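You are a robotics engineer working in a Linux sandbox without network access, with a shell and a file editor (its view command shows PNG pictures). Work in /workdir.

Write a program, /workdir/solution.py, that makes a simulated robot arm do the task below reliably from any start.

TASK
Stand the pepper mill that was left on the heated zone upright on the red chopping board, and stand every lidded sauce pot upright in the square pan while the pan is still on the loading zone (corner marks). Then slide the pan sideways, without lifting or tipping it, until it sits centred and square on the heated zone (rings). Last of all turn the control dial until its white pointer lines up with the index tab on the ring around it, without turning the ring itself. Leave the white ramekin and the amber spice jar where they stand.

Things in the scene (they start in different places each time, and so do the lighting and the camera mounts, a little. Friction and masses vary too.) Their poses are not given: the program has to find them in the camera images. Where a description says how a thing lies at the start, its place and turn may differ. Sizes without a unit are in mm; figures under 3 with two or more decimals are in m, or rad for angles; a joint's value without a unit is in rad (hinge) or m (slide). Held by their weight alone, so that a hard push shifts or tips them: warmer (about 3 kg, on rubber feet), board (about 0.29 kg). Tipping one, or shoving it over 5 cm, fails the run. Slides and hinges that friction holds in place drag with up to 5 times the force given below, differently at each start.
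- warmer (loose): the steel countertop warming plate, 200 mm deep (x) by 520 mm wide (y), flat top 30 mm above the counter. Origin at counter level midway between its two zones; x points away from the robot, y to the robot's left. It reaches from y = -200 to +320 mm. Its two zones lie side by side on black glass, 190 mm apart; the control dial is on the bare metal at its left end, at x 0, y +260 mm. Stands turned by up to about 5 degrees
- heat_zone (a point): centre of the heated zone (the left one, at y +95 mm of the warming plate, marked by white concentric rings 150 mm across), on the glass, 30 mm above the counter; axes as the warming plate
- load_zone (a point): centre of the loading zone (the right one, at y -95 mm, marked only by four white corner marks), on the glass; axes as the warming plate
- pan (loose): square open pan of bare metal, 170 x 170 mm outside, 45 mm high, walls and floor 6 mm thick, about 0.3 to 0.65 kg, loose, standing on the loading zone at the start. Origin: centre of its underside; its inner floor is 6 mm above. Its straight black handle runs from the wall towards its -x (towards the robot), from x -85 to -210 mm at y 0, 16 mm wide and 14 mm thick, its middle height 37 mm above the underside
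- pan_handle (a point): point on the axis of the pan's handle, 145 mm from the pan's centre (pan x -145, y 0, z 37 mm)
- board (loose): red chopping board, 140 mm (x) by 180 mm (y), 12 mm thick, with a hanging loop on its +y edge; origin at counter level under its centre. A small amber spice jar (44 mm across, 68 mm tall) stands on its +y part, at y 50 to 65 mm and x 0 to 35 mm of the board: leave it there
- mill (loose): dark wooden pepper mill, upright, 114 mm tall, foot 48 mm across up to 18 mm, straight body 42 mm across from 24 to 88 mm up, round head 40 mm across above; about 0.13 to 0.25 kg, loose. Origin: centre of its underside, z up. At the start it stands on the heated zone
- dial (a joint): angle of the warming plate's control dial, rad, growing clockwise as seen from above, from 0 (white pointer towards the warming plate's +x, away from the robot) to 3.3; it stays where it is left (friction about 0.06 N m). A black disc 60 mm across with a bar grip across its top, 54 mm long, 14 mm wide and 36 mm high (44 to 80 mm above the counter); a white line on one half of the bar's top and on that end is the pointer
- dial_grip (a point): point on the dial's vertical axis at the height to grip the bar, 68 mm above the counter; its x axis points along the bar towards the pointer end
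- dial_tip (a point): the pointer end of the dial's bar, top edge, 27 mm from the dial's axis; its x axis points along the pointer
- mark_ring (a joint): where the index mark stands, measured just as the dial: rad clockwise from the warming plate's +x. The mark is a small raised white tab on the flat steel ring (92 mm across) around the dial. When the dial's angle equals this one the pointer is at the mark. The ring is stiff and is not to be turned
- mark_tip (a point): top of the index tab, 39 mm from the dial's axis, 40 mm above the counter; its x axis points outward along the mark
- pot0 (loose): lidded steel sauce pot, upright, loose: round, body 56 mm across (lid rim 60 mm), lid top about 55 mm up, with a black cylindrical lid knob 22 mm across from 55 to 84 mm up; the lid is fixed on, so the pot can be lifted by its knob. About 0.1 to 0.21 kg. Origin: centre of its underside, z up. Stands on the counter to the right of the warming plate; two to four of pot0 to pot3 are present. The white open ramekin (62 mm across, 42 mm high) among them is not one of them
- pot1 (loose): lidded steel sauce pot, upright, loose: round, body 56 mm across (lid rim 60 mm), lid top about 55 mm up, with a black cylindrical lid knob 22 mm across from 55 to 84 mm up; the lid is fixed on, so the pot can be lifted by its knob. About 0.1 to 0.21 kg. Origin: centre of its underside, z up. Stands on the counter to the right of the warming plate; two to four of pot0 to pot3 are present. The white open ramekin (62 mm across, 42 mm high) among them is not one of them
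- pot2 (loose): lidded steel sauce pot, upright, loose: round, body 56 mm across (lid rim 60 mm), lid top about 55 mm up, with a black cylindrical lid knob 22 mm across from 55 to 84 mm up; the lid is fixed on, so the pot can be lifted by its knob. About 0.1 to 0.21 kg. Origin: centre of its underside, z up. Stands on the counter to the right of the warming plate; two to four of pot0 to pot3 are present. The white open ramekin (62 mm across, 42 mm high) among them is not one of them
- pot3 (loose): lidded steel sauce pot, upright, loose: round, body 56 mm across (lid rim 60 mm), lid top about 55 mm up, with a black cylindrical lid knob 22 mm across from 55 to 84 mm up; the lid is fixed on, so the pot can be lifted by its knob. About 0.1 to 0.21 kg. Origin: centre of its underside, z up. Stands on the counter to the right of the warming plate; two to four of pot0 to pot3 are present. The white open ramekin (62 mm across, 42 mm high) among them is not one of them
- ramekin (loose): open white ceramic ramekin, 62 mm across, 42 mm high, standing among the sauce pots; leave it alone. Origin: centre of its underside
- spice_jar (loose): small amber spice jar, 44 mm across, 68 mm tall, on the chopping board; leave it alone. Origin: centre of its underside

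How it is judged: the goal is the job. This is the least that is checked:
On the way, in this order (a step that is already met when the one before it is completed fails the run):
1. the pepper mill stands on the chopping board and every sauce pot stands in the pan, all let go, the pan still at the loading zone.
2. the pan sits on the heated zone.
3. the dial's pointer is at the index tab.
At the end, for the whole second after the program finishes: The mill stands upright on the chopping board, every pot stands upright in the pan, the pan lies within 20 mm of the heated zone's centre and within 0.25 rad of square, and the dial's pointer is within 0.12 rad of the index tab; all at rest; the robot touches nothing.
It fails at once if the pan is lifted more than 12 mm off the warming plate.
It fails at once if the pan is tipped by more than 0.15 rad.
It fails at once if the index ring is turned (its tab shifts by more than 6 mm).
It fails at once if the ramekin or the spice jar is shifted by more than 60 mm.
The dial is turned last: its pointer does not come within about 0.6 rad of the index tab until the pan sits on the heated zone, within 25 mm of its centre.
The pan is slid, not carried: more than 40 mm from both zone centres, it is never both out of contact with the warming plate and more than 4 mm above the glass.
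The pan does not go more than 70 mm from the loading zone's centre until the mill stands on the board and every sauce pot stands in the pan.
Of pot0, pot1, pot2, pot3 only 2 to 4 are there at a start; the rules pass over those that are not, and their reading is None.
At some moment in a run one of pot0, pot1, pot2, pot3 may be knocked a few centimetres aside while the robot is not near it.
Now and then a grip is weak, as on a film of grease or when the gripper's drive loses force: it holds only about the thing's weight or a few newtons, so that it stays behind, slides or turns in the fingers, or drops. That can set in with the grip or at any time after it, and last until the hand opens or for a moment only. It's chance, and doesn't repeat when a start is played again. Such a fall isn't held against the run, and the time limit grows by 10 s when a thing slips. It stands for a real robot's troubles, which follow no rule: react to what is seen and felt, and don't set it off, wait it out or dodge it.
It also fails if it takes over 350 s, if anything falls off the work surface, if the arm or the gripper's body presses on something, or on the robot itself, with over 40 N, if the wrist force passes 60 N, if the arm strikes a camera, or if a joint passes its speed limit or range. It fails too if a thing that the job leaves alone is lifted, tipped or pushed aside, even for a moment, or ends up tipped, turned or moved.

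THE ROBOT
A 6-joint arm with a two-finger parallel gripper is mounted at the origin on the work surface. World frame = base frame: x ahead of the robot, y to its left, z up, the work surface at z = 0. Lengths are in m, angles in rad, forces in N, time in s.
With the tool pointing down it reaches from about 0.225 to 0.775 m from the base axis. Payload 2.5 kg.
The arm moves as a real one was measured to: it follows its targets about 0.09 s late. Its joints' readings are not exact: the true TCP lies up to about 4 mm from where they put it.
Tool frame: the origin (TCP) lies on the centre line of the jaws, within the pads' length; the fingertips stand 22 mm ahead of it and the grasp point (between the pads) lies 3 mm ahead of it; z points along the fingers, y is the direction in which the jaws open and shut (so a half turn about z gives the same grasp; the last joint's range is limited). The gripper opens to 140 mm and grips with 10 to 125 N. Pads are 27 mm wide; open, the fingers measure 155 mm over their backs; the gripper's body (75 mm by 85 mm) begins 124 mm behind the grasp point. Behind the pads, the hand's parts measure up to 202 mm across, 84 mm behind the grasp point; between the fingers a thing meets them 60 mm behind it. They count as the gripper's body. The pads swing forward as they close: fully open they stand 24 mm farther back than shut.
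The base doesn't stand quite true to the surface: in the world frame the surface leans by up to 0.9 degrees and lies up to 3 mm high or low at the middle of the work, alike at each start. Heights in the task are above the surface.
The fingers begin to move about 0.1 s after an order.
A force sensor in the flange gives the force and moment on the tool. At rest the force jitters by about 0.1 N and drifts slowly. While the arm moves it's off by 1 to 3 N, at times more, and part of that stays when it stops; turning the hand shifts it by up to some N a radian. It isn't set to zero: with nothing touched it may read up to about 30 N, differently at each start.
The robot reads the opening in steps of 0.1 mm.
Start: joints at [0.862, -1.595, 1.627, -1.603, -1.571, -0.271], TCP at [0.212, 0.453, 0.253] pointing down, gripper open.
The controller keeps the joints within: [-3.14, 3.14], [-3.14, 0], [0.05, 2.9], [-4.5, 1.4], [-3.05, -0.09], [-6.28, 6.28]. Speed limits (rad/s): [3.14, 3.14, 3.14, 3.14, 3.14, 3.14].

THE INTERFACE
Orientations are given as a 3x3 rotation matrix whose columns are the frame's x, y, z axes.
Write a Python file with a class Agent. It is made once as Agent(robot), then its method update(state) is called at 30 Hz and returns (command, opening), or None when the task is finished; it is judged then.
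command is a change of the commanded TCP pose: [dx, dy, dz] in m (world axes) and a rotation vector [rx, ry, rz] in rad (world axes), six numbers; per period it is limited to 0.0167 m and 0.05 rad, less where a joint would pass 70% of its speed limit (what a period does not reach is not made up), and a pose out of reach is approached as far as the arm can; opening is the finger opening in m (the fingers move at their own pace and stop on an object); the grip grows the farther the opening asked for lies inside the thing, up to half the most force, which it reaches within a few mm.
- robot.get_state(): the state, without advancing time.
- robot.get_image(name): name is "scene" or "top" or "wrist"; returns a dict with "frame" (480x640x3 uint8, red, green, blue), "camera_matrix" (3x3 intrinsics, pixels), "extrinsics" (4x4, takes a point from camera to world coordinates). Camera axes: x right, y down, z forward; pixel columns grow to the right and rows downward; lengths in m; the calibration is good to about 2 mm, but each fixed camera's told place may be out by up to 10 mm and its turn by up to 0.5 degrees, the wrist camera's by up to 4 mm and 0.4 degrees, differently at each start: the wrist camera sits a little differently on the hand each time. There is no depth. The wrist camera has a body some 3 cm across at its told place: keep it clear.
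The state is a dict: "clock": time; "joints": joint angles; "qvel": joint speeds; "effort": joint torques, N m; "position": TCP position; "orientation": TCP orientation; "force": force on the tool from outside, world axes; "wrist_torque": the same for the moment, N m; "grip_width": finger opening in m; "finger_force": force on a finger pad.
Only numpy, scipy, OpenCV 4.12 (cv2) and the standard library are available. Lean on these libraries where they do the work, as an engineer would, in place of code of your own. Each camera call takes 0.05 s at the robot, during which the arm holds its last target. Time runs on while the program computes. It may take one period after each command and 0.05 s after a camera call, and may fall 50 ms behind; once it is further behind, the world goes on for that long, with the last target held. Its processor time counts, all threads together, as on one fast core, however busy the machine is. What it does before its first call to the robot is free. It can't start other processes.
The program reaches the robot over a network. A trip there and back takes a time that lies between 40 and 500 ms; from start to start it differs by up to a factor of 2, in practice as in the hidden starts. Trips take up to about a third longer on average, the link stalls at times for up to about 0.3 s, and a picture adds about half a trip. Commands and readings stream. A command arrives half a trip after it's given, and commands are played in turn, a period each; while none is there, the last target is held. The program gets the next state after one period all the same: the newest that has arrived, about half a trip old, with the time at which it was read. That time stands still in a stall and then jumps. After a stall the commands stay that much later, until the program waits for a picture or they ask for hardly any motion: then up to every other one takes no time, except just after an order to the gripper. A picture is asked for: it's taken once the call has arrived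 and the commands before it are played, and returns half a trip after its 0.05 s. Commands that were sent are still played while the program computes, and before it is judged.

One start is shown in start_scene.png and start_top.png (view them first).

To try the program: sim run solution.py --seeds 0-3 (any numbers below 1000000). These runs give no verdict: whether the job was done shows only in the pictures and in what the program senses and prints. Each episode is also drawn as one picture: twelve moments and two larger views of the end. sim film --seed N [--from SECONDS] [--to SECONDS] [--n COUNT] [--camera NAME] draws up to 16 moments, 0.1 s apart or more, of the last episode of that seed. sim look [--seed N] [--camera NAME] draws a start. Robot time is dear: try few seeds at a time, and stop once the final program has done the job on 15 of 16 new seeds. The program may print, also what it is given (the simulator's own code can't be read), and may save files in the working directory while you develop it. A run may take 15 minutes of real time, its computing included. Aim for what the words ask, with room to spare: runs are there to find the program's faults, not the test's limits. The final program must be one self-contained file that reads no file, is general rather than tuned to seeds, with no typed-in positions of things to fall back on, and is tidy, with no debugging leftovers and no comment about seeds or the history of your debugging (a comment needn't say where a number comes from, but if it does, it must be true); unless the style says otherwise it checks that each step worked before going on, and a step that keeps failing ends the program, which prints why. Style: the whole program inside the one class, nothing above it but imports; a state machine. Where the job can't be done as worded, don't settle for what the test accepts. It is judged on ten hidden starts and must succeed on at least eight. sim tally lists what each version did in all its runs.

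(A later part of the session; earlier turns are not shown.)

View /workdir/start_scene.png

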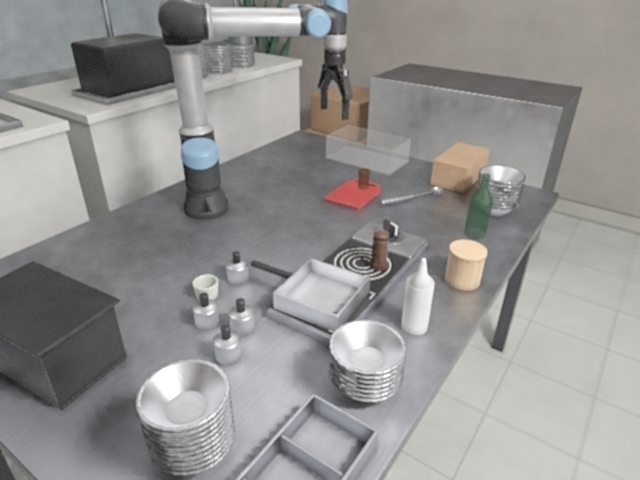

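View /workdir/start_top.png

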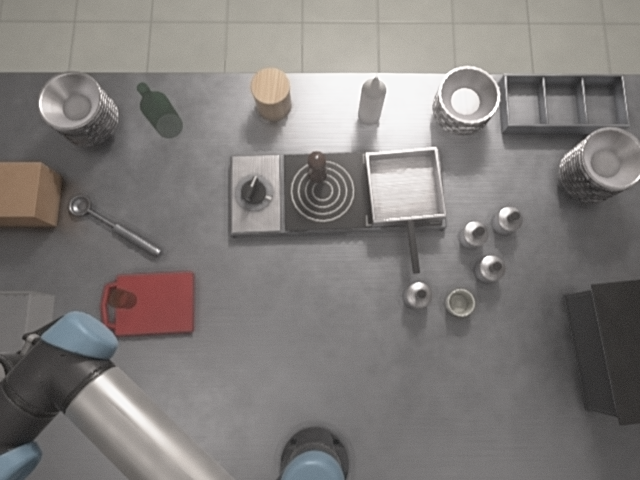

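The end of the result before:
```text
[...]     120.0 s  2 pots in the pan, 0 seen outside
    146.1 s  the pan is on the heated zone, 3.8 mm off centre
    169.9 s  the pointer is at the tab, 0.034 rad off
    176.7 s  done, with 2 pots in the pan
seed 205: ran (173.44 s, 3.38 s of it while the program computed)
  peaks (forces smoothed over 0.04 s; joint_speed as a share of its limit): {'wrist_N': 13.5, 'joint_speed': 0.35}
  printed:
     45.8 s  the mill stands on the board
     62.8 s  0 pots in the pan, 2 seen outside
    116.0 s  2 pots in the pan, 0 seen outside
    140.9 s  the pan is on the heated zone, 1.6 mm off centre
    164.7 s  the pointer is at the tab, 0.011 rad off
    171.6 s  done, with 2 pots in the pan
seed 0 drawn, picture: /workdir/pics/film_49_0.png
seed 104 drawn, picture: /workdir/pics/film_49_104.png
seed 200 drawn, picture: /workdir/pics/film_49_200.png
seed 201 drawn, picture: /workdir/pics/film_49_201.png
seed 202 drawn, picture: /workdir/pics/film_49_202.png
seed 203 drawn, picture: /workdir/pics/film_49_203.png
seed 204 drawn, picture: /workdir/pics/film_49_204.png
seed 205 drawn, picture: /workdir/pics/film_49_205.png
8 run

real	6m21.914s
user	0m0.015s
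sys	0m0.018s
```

```bash
cd /workdir; time sim run solution.py --seeds 206-215 | cut -c1-170
```

```bash
cd /workdir; python3 -c "
import cv2,numpy as np
I=[cv2.imread(f'pics/film_49_{s}.png')[675:] for s in (0,104,200,201,202,203,204,205)]
cv2.imwrite('m.png',np.vstack([np.hstack(I[i:i+2]) for i in range(0,8,2)]))"
```

View /workdir/m.png

```text
seed 206: ran (167.15 s, 3.52 s of it while the program computed)
  peaks (forces smoothed over 0.04 s; joint_speed as a share of its limit): {'wrist_N': 14.59, 'joint_speed': 0.36}
  printed:
     42.9 s  the mill stands on the board
     58.7 s  0 pots in the pan, 3 seen outside
    110.4 s  2 pots in the pan, 0 seen outside
    135.3 s  the pan is on the heated zone, 1.5 mm off centre
    158.8 s  the pointer is at the tab, 0.023 rad off
    165.3 s  done, with 2 pots in the pan
seed 207: ran (209.69 s, 3.52 s of it while the program computed)
  peaks (forces smoothed over 0.04 s; joint_speed as a share of its limit): {'wrist_N': 14.67, 'joint_speed': 0.36}
  printed:
     46.4 s  the mill stands on the board
     64.0 s  0 pots in the pan, 5 seen outside
    178.9 s  the pan is on the heated zone, 4.1 mm off centre
    201.0 s  the pointer is at the tab, 0.009 rad off
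    207.9 s  done, with 4 pots in the pan
seed 208: ran (213.28 s, 4.06 s of it while the program computed)
  peaks (forces smoothed over 0.04 s; joint_speed as a share of its limit): {'wrist_N': 16.8, 'joint_speed': 0.4}
  printed:
     43.8 s  the mill stands on the board
     62.3 s  0 pots in the pan, 4 seen outside
    152.8 s  3 pots in the pan, 0 seen outside
    179.1 s  the pan is on the heated zone, 3.7 mm off centre
    205.0 s  the pointer is at the tab, 0.006 rad off
    211.4 s  done, with 3 pots in the pan
seed 209: ran (207.1 s, 4.17 s of it while the program computed)
  peaks (forces smoothed over 0.04 s; joint_speed as a share of its limit): {'wrist_N': 16.29, 'joint_speed': 0.36}
  printed:
     30.2 s  the grip on the mill is weak
     65.0 s  the mill stands on the board
     85.4 s  0 pots in the pan, 2 seen outside
    146.9 s  2 pots in the pan, 0 seen outside
    173.9 s  the pan is on the heated zone, 1.4 mm off centre
    197.8 s  the pointer is at the tab, 0.013 rad off
    205.0 s  done, with 2 pots in the pan
seed 210: ran (173.7 s, 3.59 s of it while the program computed)
  peaks (forces smoothed over 0.04 s; joint_speed as a share of its limit): {'wrist_N': 15.41, 'joint_speed': 0.36}
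  printed:
     44.8 s  the mill stands on the board
     61.9 s  0 pots in the pan, 2 seen outside
    116.2 s  2 pots in the pan, 0 seen outside
    141.4 s  the pan is on the heated zone, 3.9 mm off centre
    164.8 s  the pointer is at the tab, 0.021 rad off
    171.9 s  done, with 2 pots in the pan
seed 211: ran (257.42 s, 3.73 s of it while the program computed)
  peaks (forces smoothed over 0.04 s; joint_speed as a share of its limit): {'wrist_N': 18.31, 'joint_speed': 0.36}
  printed:
     28.9 s  the grip on the mill is weak
     48.0 s  the grip on the mill is weak
     85.5 s  the mill stands on the board
    103.0 s  0 pots in the pan, 4 seen outside
    226.2 s  the pan is on the heated zone, 2.0 mm off centre
    248.5 s  the pointer is at the tab, 0.014 rad off
    255.6 s  done, with 4 pots in the pan
seed 212: ran (205.81 s, 3.55 s of it while the program computed)
  peaks (forces smoothed over 0.04 s; joint_speed as a share of its limit): {'wrist_N': 22.44, 'joint_speed': 0.36}
  printed:
     47.1 s  the mill stands on the board
     64.6 s  0 pots in the pan, 3 seen outside
    145.1 s  3 pots in the pan, 0 seen outside
    170.6 s  the pan is on the heated zone, 3.9 mm off centre
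    196.9 s  the pointer is at the tab, 0.007 rad off
    203.9 s  done, with 3 pots in the pan
seed 213: ran (190.32 s, 3.68 s of it while the program computed)
  peaks (forces smoothed over 0.04 s; joint_speed as a share of its limit): {'wrist_N': 18.99, 'joint_speed': 0.36}
  printed:
     41.9 s  the mill stands on the board
     58.4 s  0 pots in the pan, 3 seen outside
    134.7 s  3 pots in the pan, 0 seen outside
    159.4 s  the pan is on the heated zone, 2.6 mm off centre
    182.2 s  the pointer is at the tab, 0.021 rad off
    188.4 s  done, with 3 pots in the pan
seed 214: ran (187.92 s, 3.7 s of it while the program computed)
  peaks (forces smoothed over 0.04 s; joint_speed as a share of its limit): {'wrist_N': 15.46, 'joint_speed': 0.4}
  printed:
     42.9 s  the mill stands on the board
     58.4 s  0 pots in the pan, 4 seen outside
    134.7 s  3 pots in the pan, 0 seen outside
    160.4 s  the pan is on the heated zone, 3.1 mm off centre
    179.8 s  the pointer is at the tab, 0.007 rad off
    186.2 s  done, with 3 pots in the pan
seed 215: ran (228.98 s, 3.51 s of it while the program computed)
  peaks (forces smoothed over 0.04 s; joint_speed as a share of its limit): {'wrist_N': 20.43, 'joint_speed': 0.37}
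  printed:
     47.0 s  the mill stands on the board
     64.9 s  0 pots in the pan, 5 seen outside
    195.0 s  the pan is on the heated zone, 3.4 mm off centre
    219.9 s  the pointer is at the tab, 0.026 rad off
    227.0 s  done, with 4 pots in the pan
seed 206 drawn, picture: /workdir/pics/film_59_206.png
seed 207 drawn, picture: /workdir/pics/film_59_207.png
seed 208 drawn, picture: /workdir/pics/film_59_208.png
seed 209 drawn, picture: /workdir/pics/film_59_209.png
seed 210 drawn, picture: /workdir/pics/film_59_210.png
seed 211 drawn, picture: /workdir/pics/film_59_211.png
seed 212 drawn, picture: /workdir/pics/film_59_212.png
seed 213 drawn, picture: /workdir/pics/film_59_213.png
seed 214 drawn, picture: /workdir/pics/film_59_214.png
seed 215 drawn, picture: /workdir/pics/film_59_215.png
10 run

real	9m26.797s
user	0m0.036s
sys	0m0.003s
```

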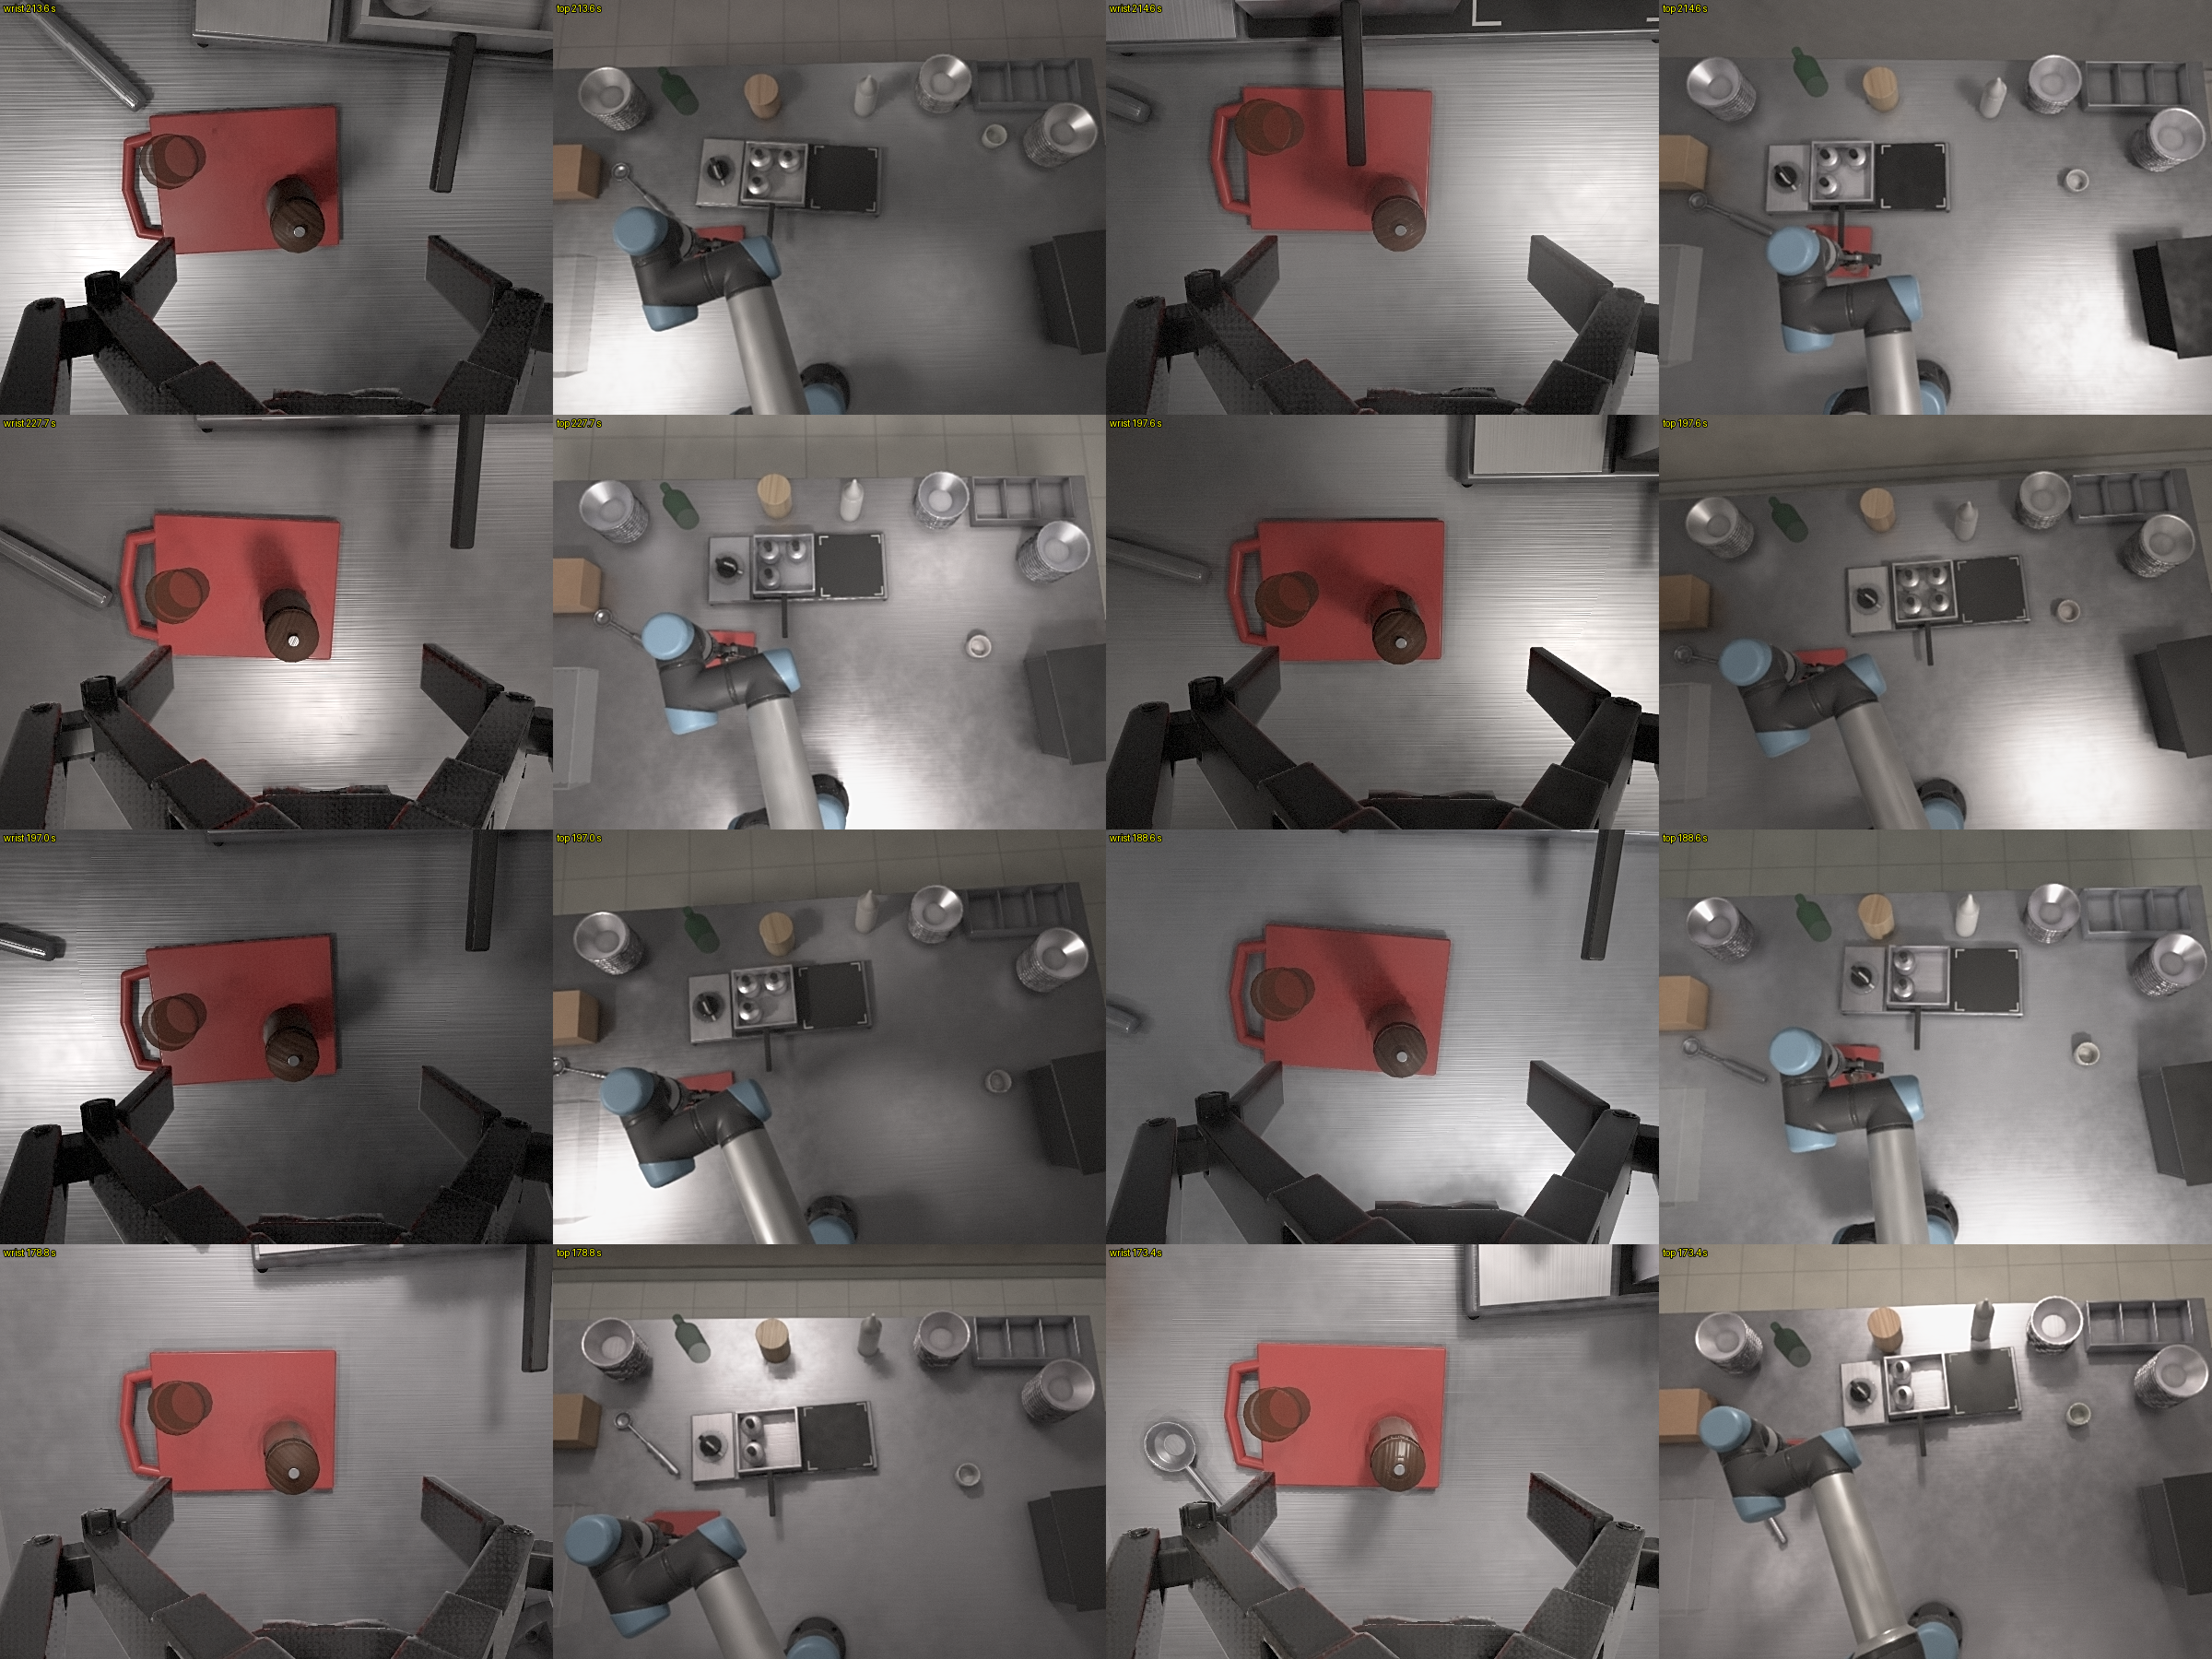

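```bash
cd /workdir; python3 -c "
import cv2,numpy as np
I=[cv2.imread(f'pics/film_59_{s}.png')[675:] for s in range(206,216)]
cv2.imwrite('m.png',np.vstack([np.hstack(I[i:i+2]) for i in range(0,10,2)]))"
sim film --seed 211 --from 26.5 --to 29.3 --n 8 --camera wrist; sim film --seed 211 --from 45.5 --to 48.3 --n 8 --camera wrist
python3 -c "
import cv2,numpy as np
cv2.imwrite('m2.png',cv2.resize(np.vstack([cv2.imread(f'pics/part_{i}_211.png') for i in (5,6)]),None,fx=1.6,fy=1.6))"; sim tally | tail -8; md5sum solution.py
```

View /workdir/m.png

View /workdir/m2.png

```text
picture: /workdir/pics/part_5_211.png
picture: /workdir/pics/part_6_211.png
version 6, dev.py: 4 runs, on seeds 2-5; peak wrist force 21 N, highest fall 0 mm, largest shift of a thing to be left alone 1 mm
version 7, dev.py: 8 runs, on seeds 6-13; peak wrist force 28 N, highest fall 0 mm, largest shift of a thing to be left alone 1 mm
version 8, dev.py: 3 runs, on seeds 2-3,14; peak wrist force 47 N, highest fall 66 mm, largest shift of a thing to be left alone 207 mm
version 9, dev.py: 2 runs, on seeds 9,11; peak wrist force 60 N, highest fall 29 mm, largest shift of a thing to be left alone 52 mm
version 10, dev.py: 2 runs, on seeds 9,14; peak wrist force 20 N, highest fall 33 mm, largest shift of a thing to be left alone 27 mm
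version 11, solution.py: 8 runs, on seeds 100-107; peak wrist force 21 N, highest fall 0 mm, largest shift of a thing to be left alone 1 mm
version 12, dev.py: 3 runs, on seeds 8,10,104; peak wrist force 20 N, highest fall 10 mm, largest shift of a thing to be left alone 0 mm
version 13, solution.py as it stands: 18 runs, on seeds 0,104,200-215; peak wrist force 22 N, highest fall 0 mm, largest shift of a thing to be left alone 2 mm
7661f9ac91ae529da5652a7fd2d29acb  solution.py
```

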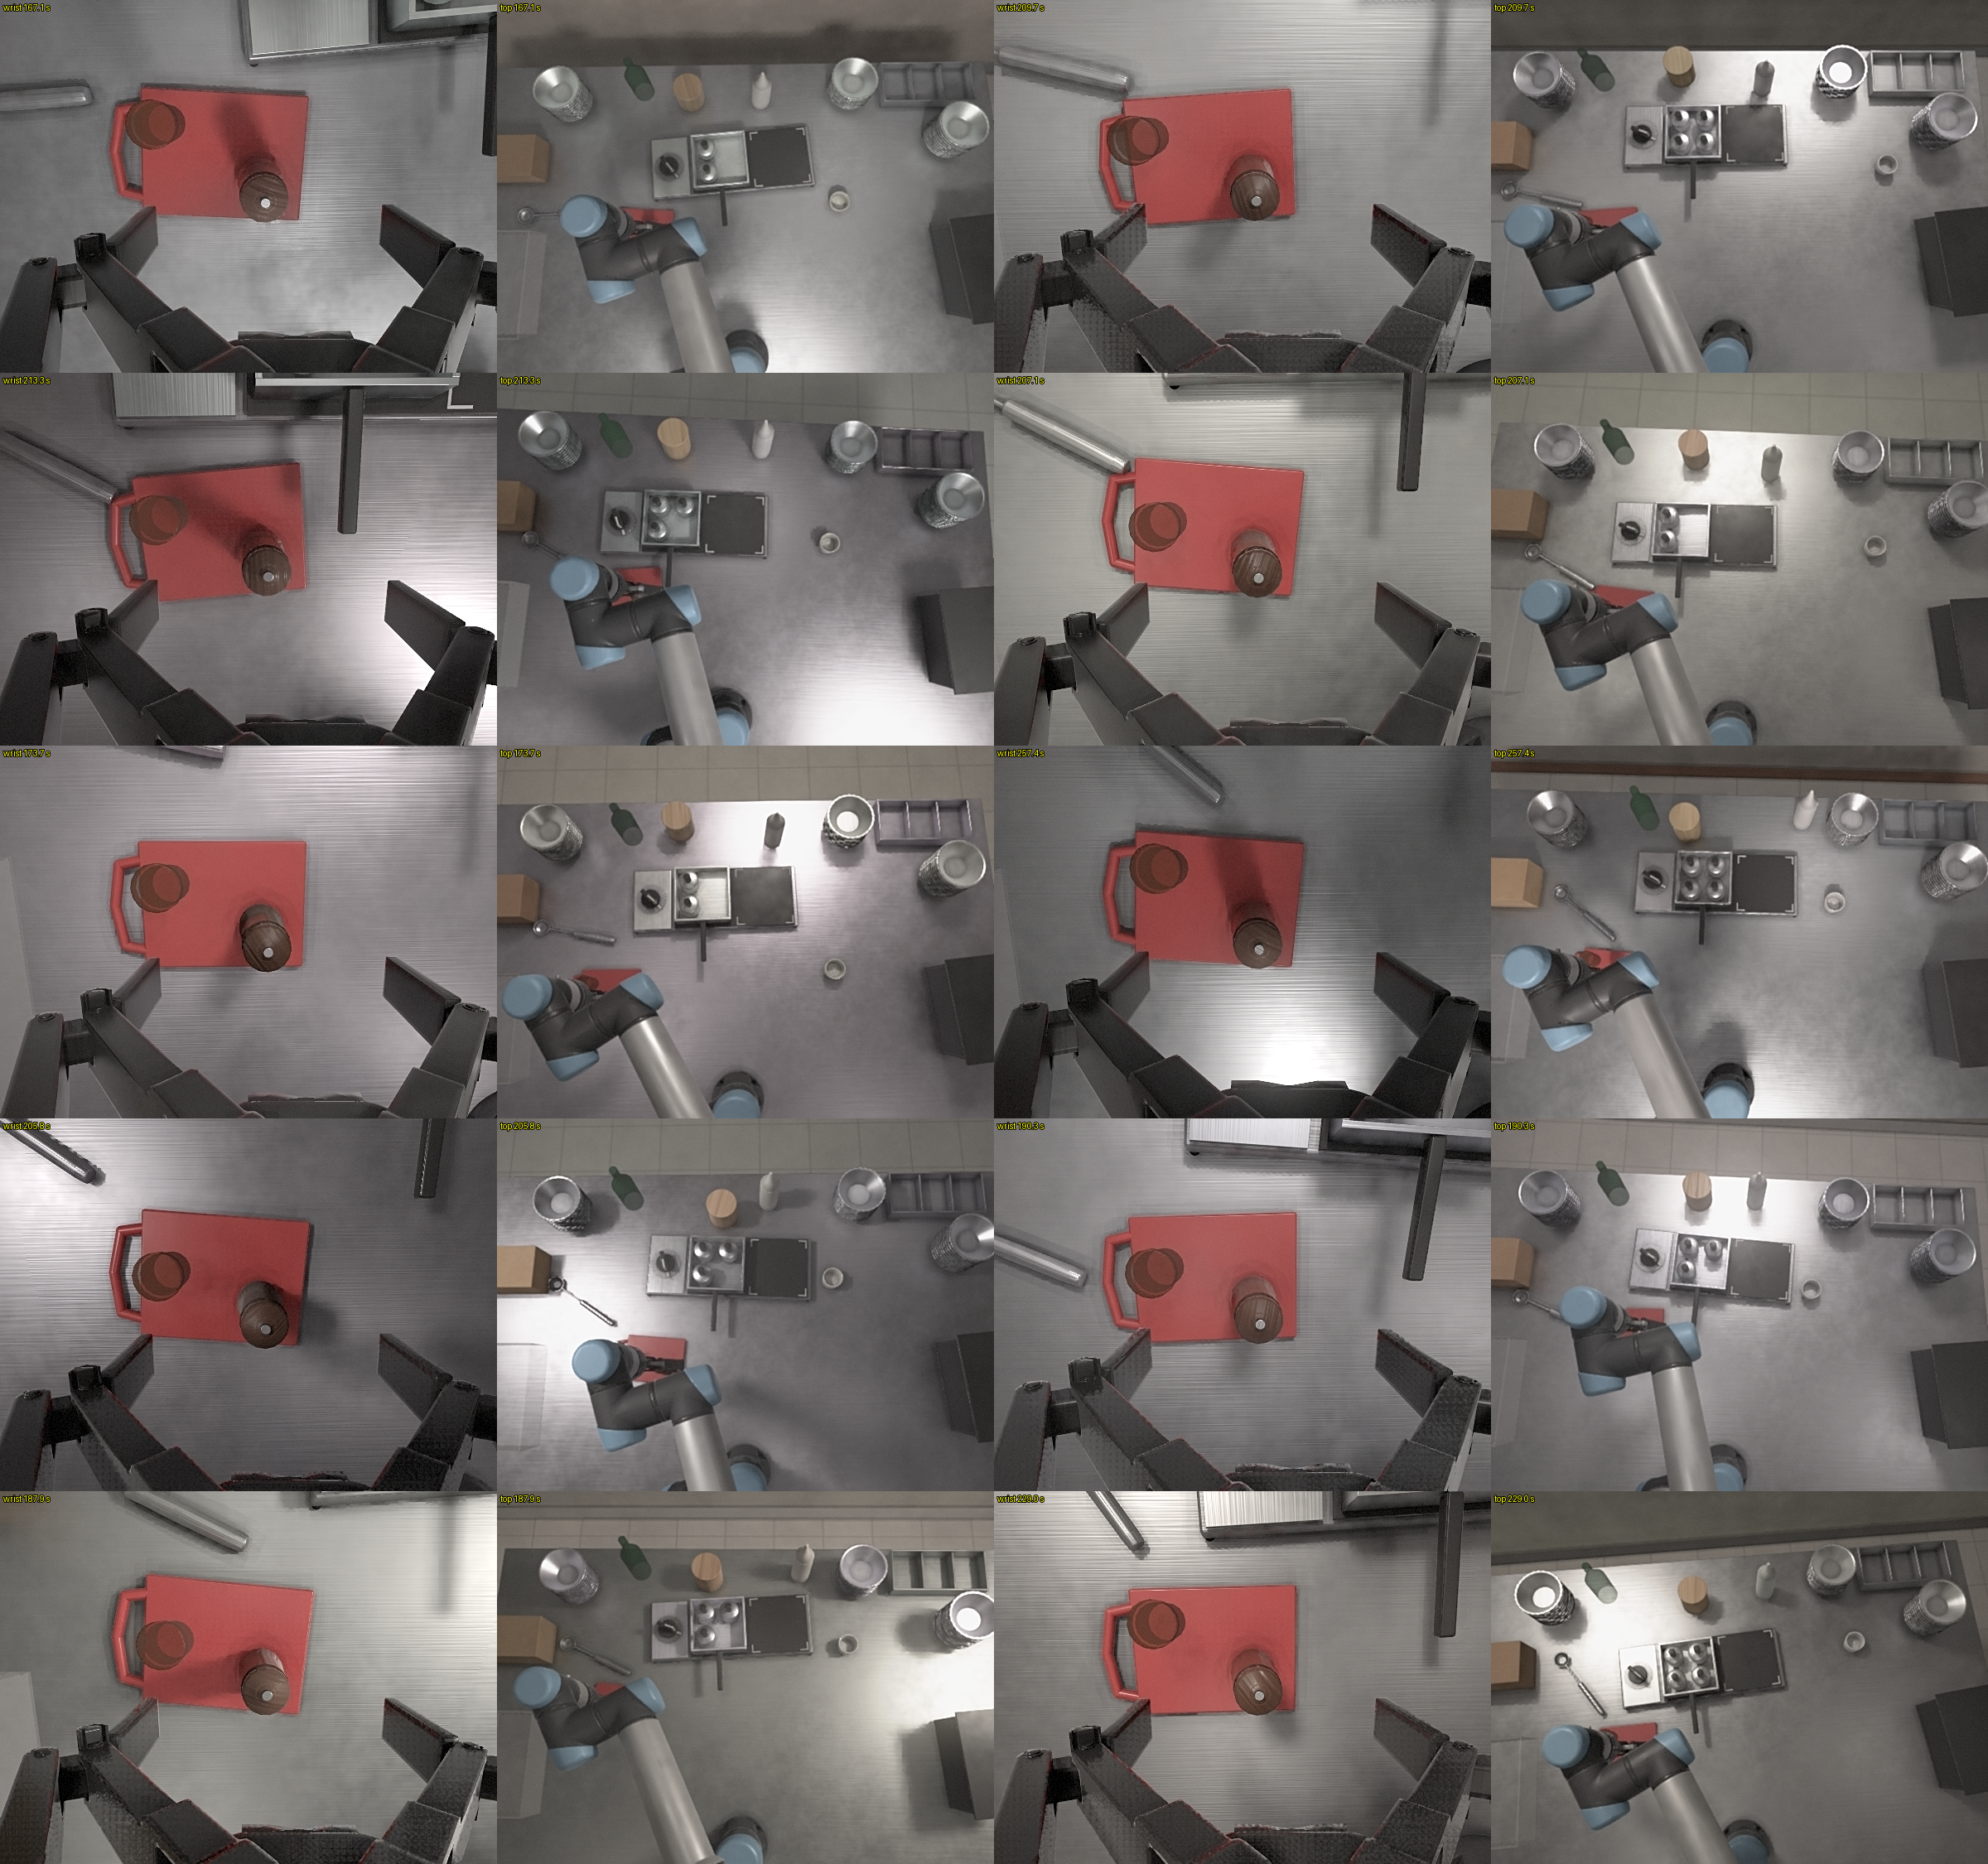

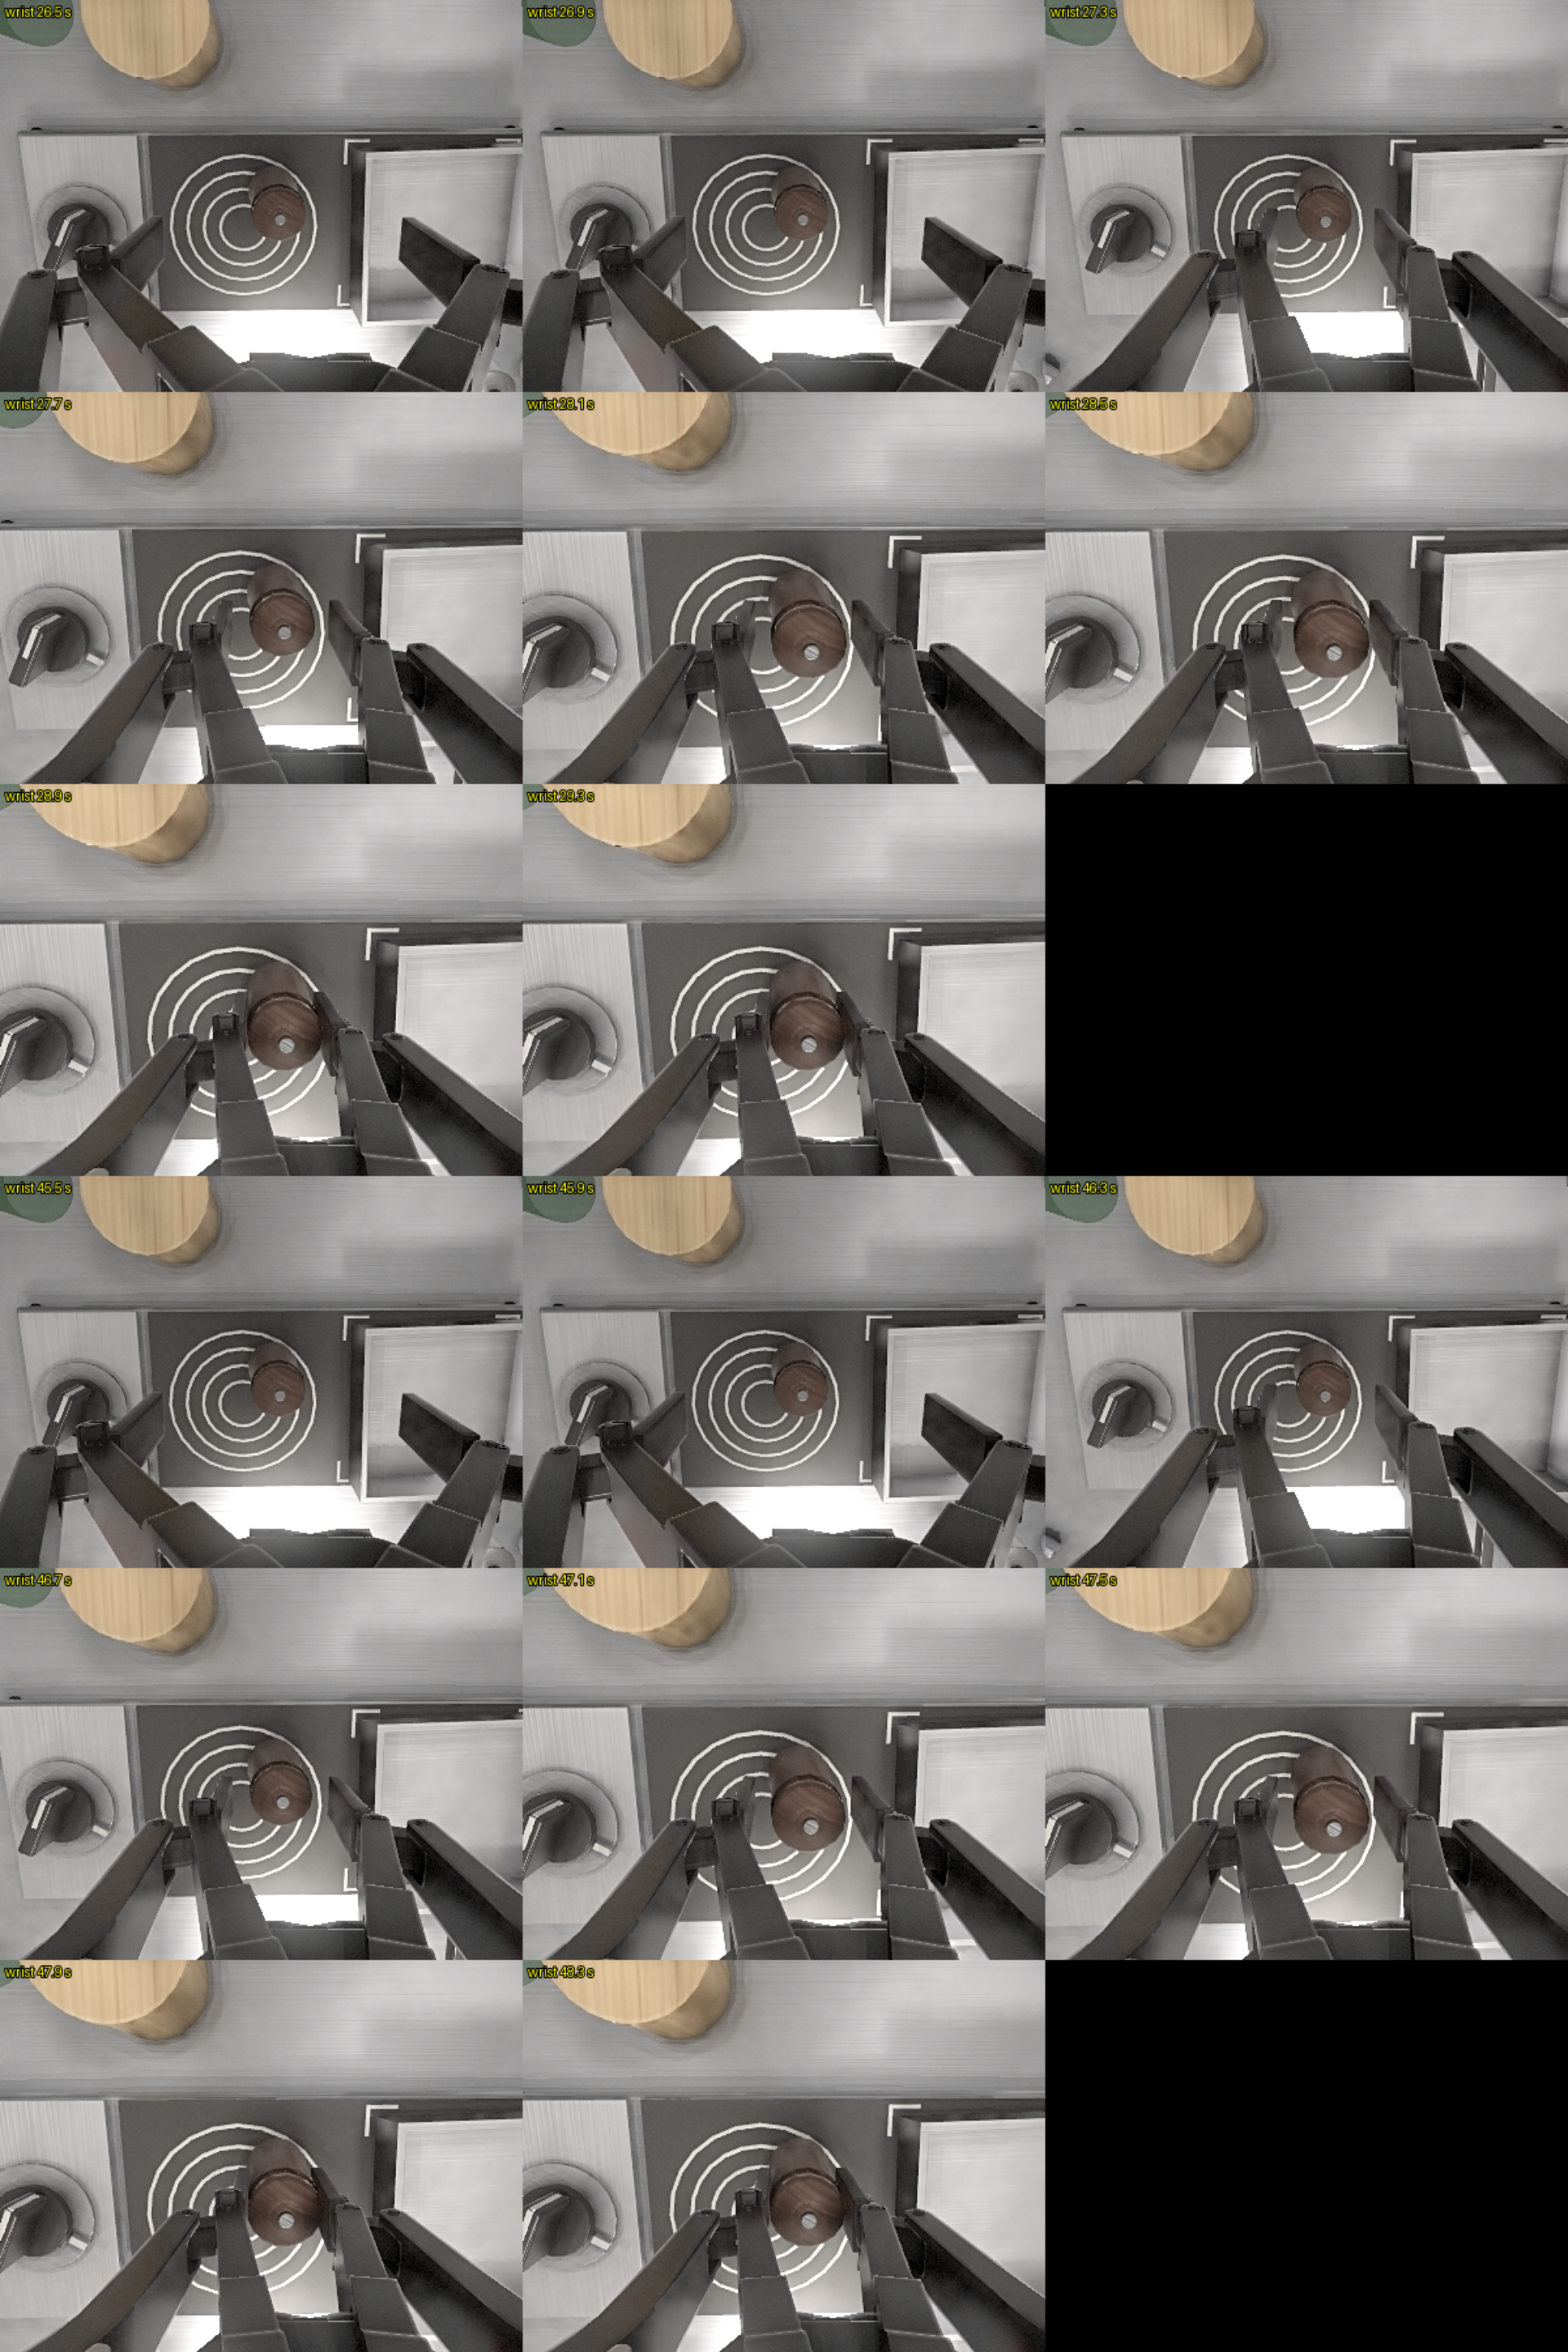

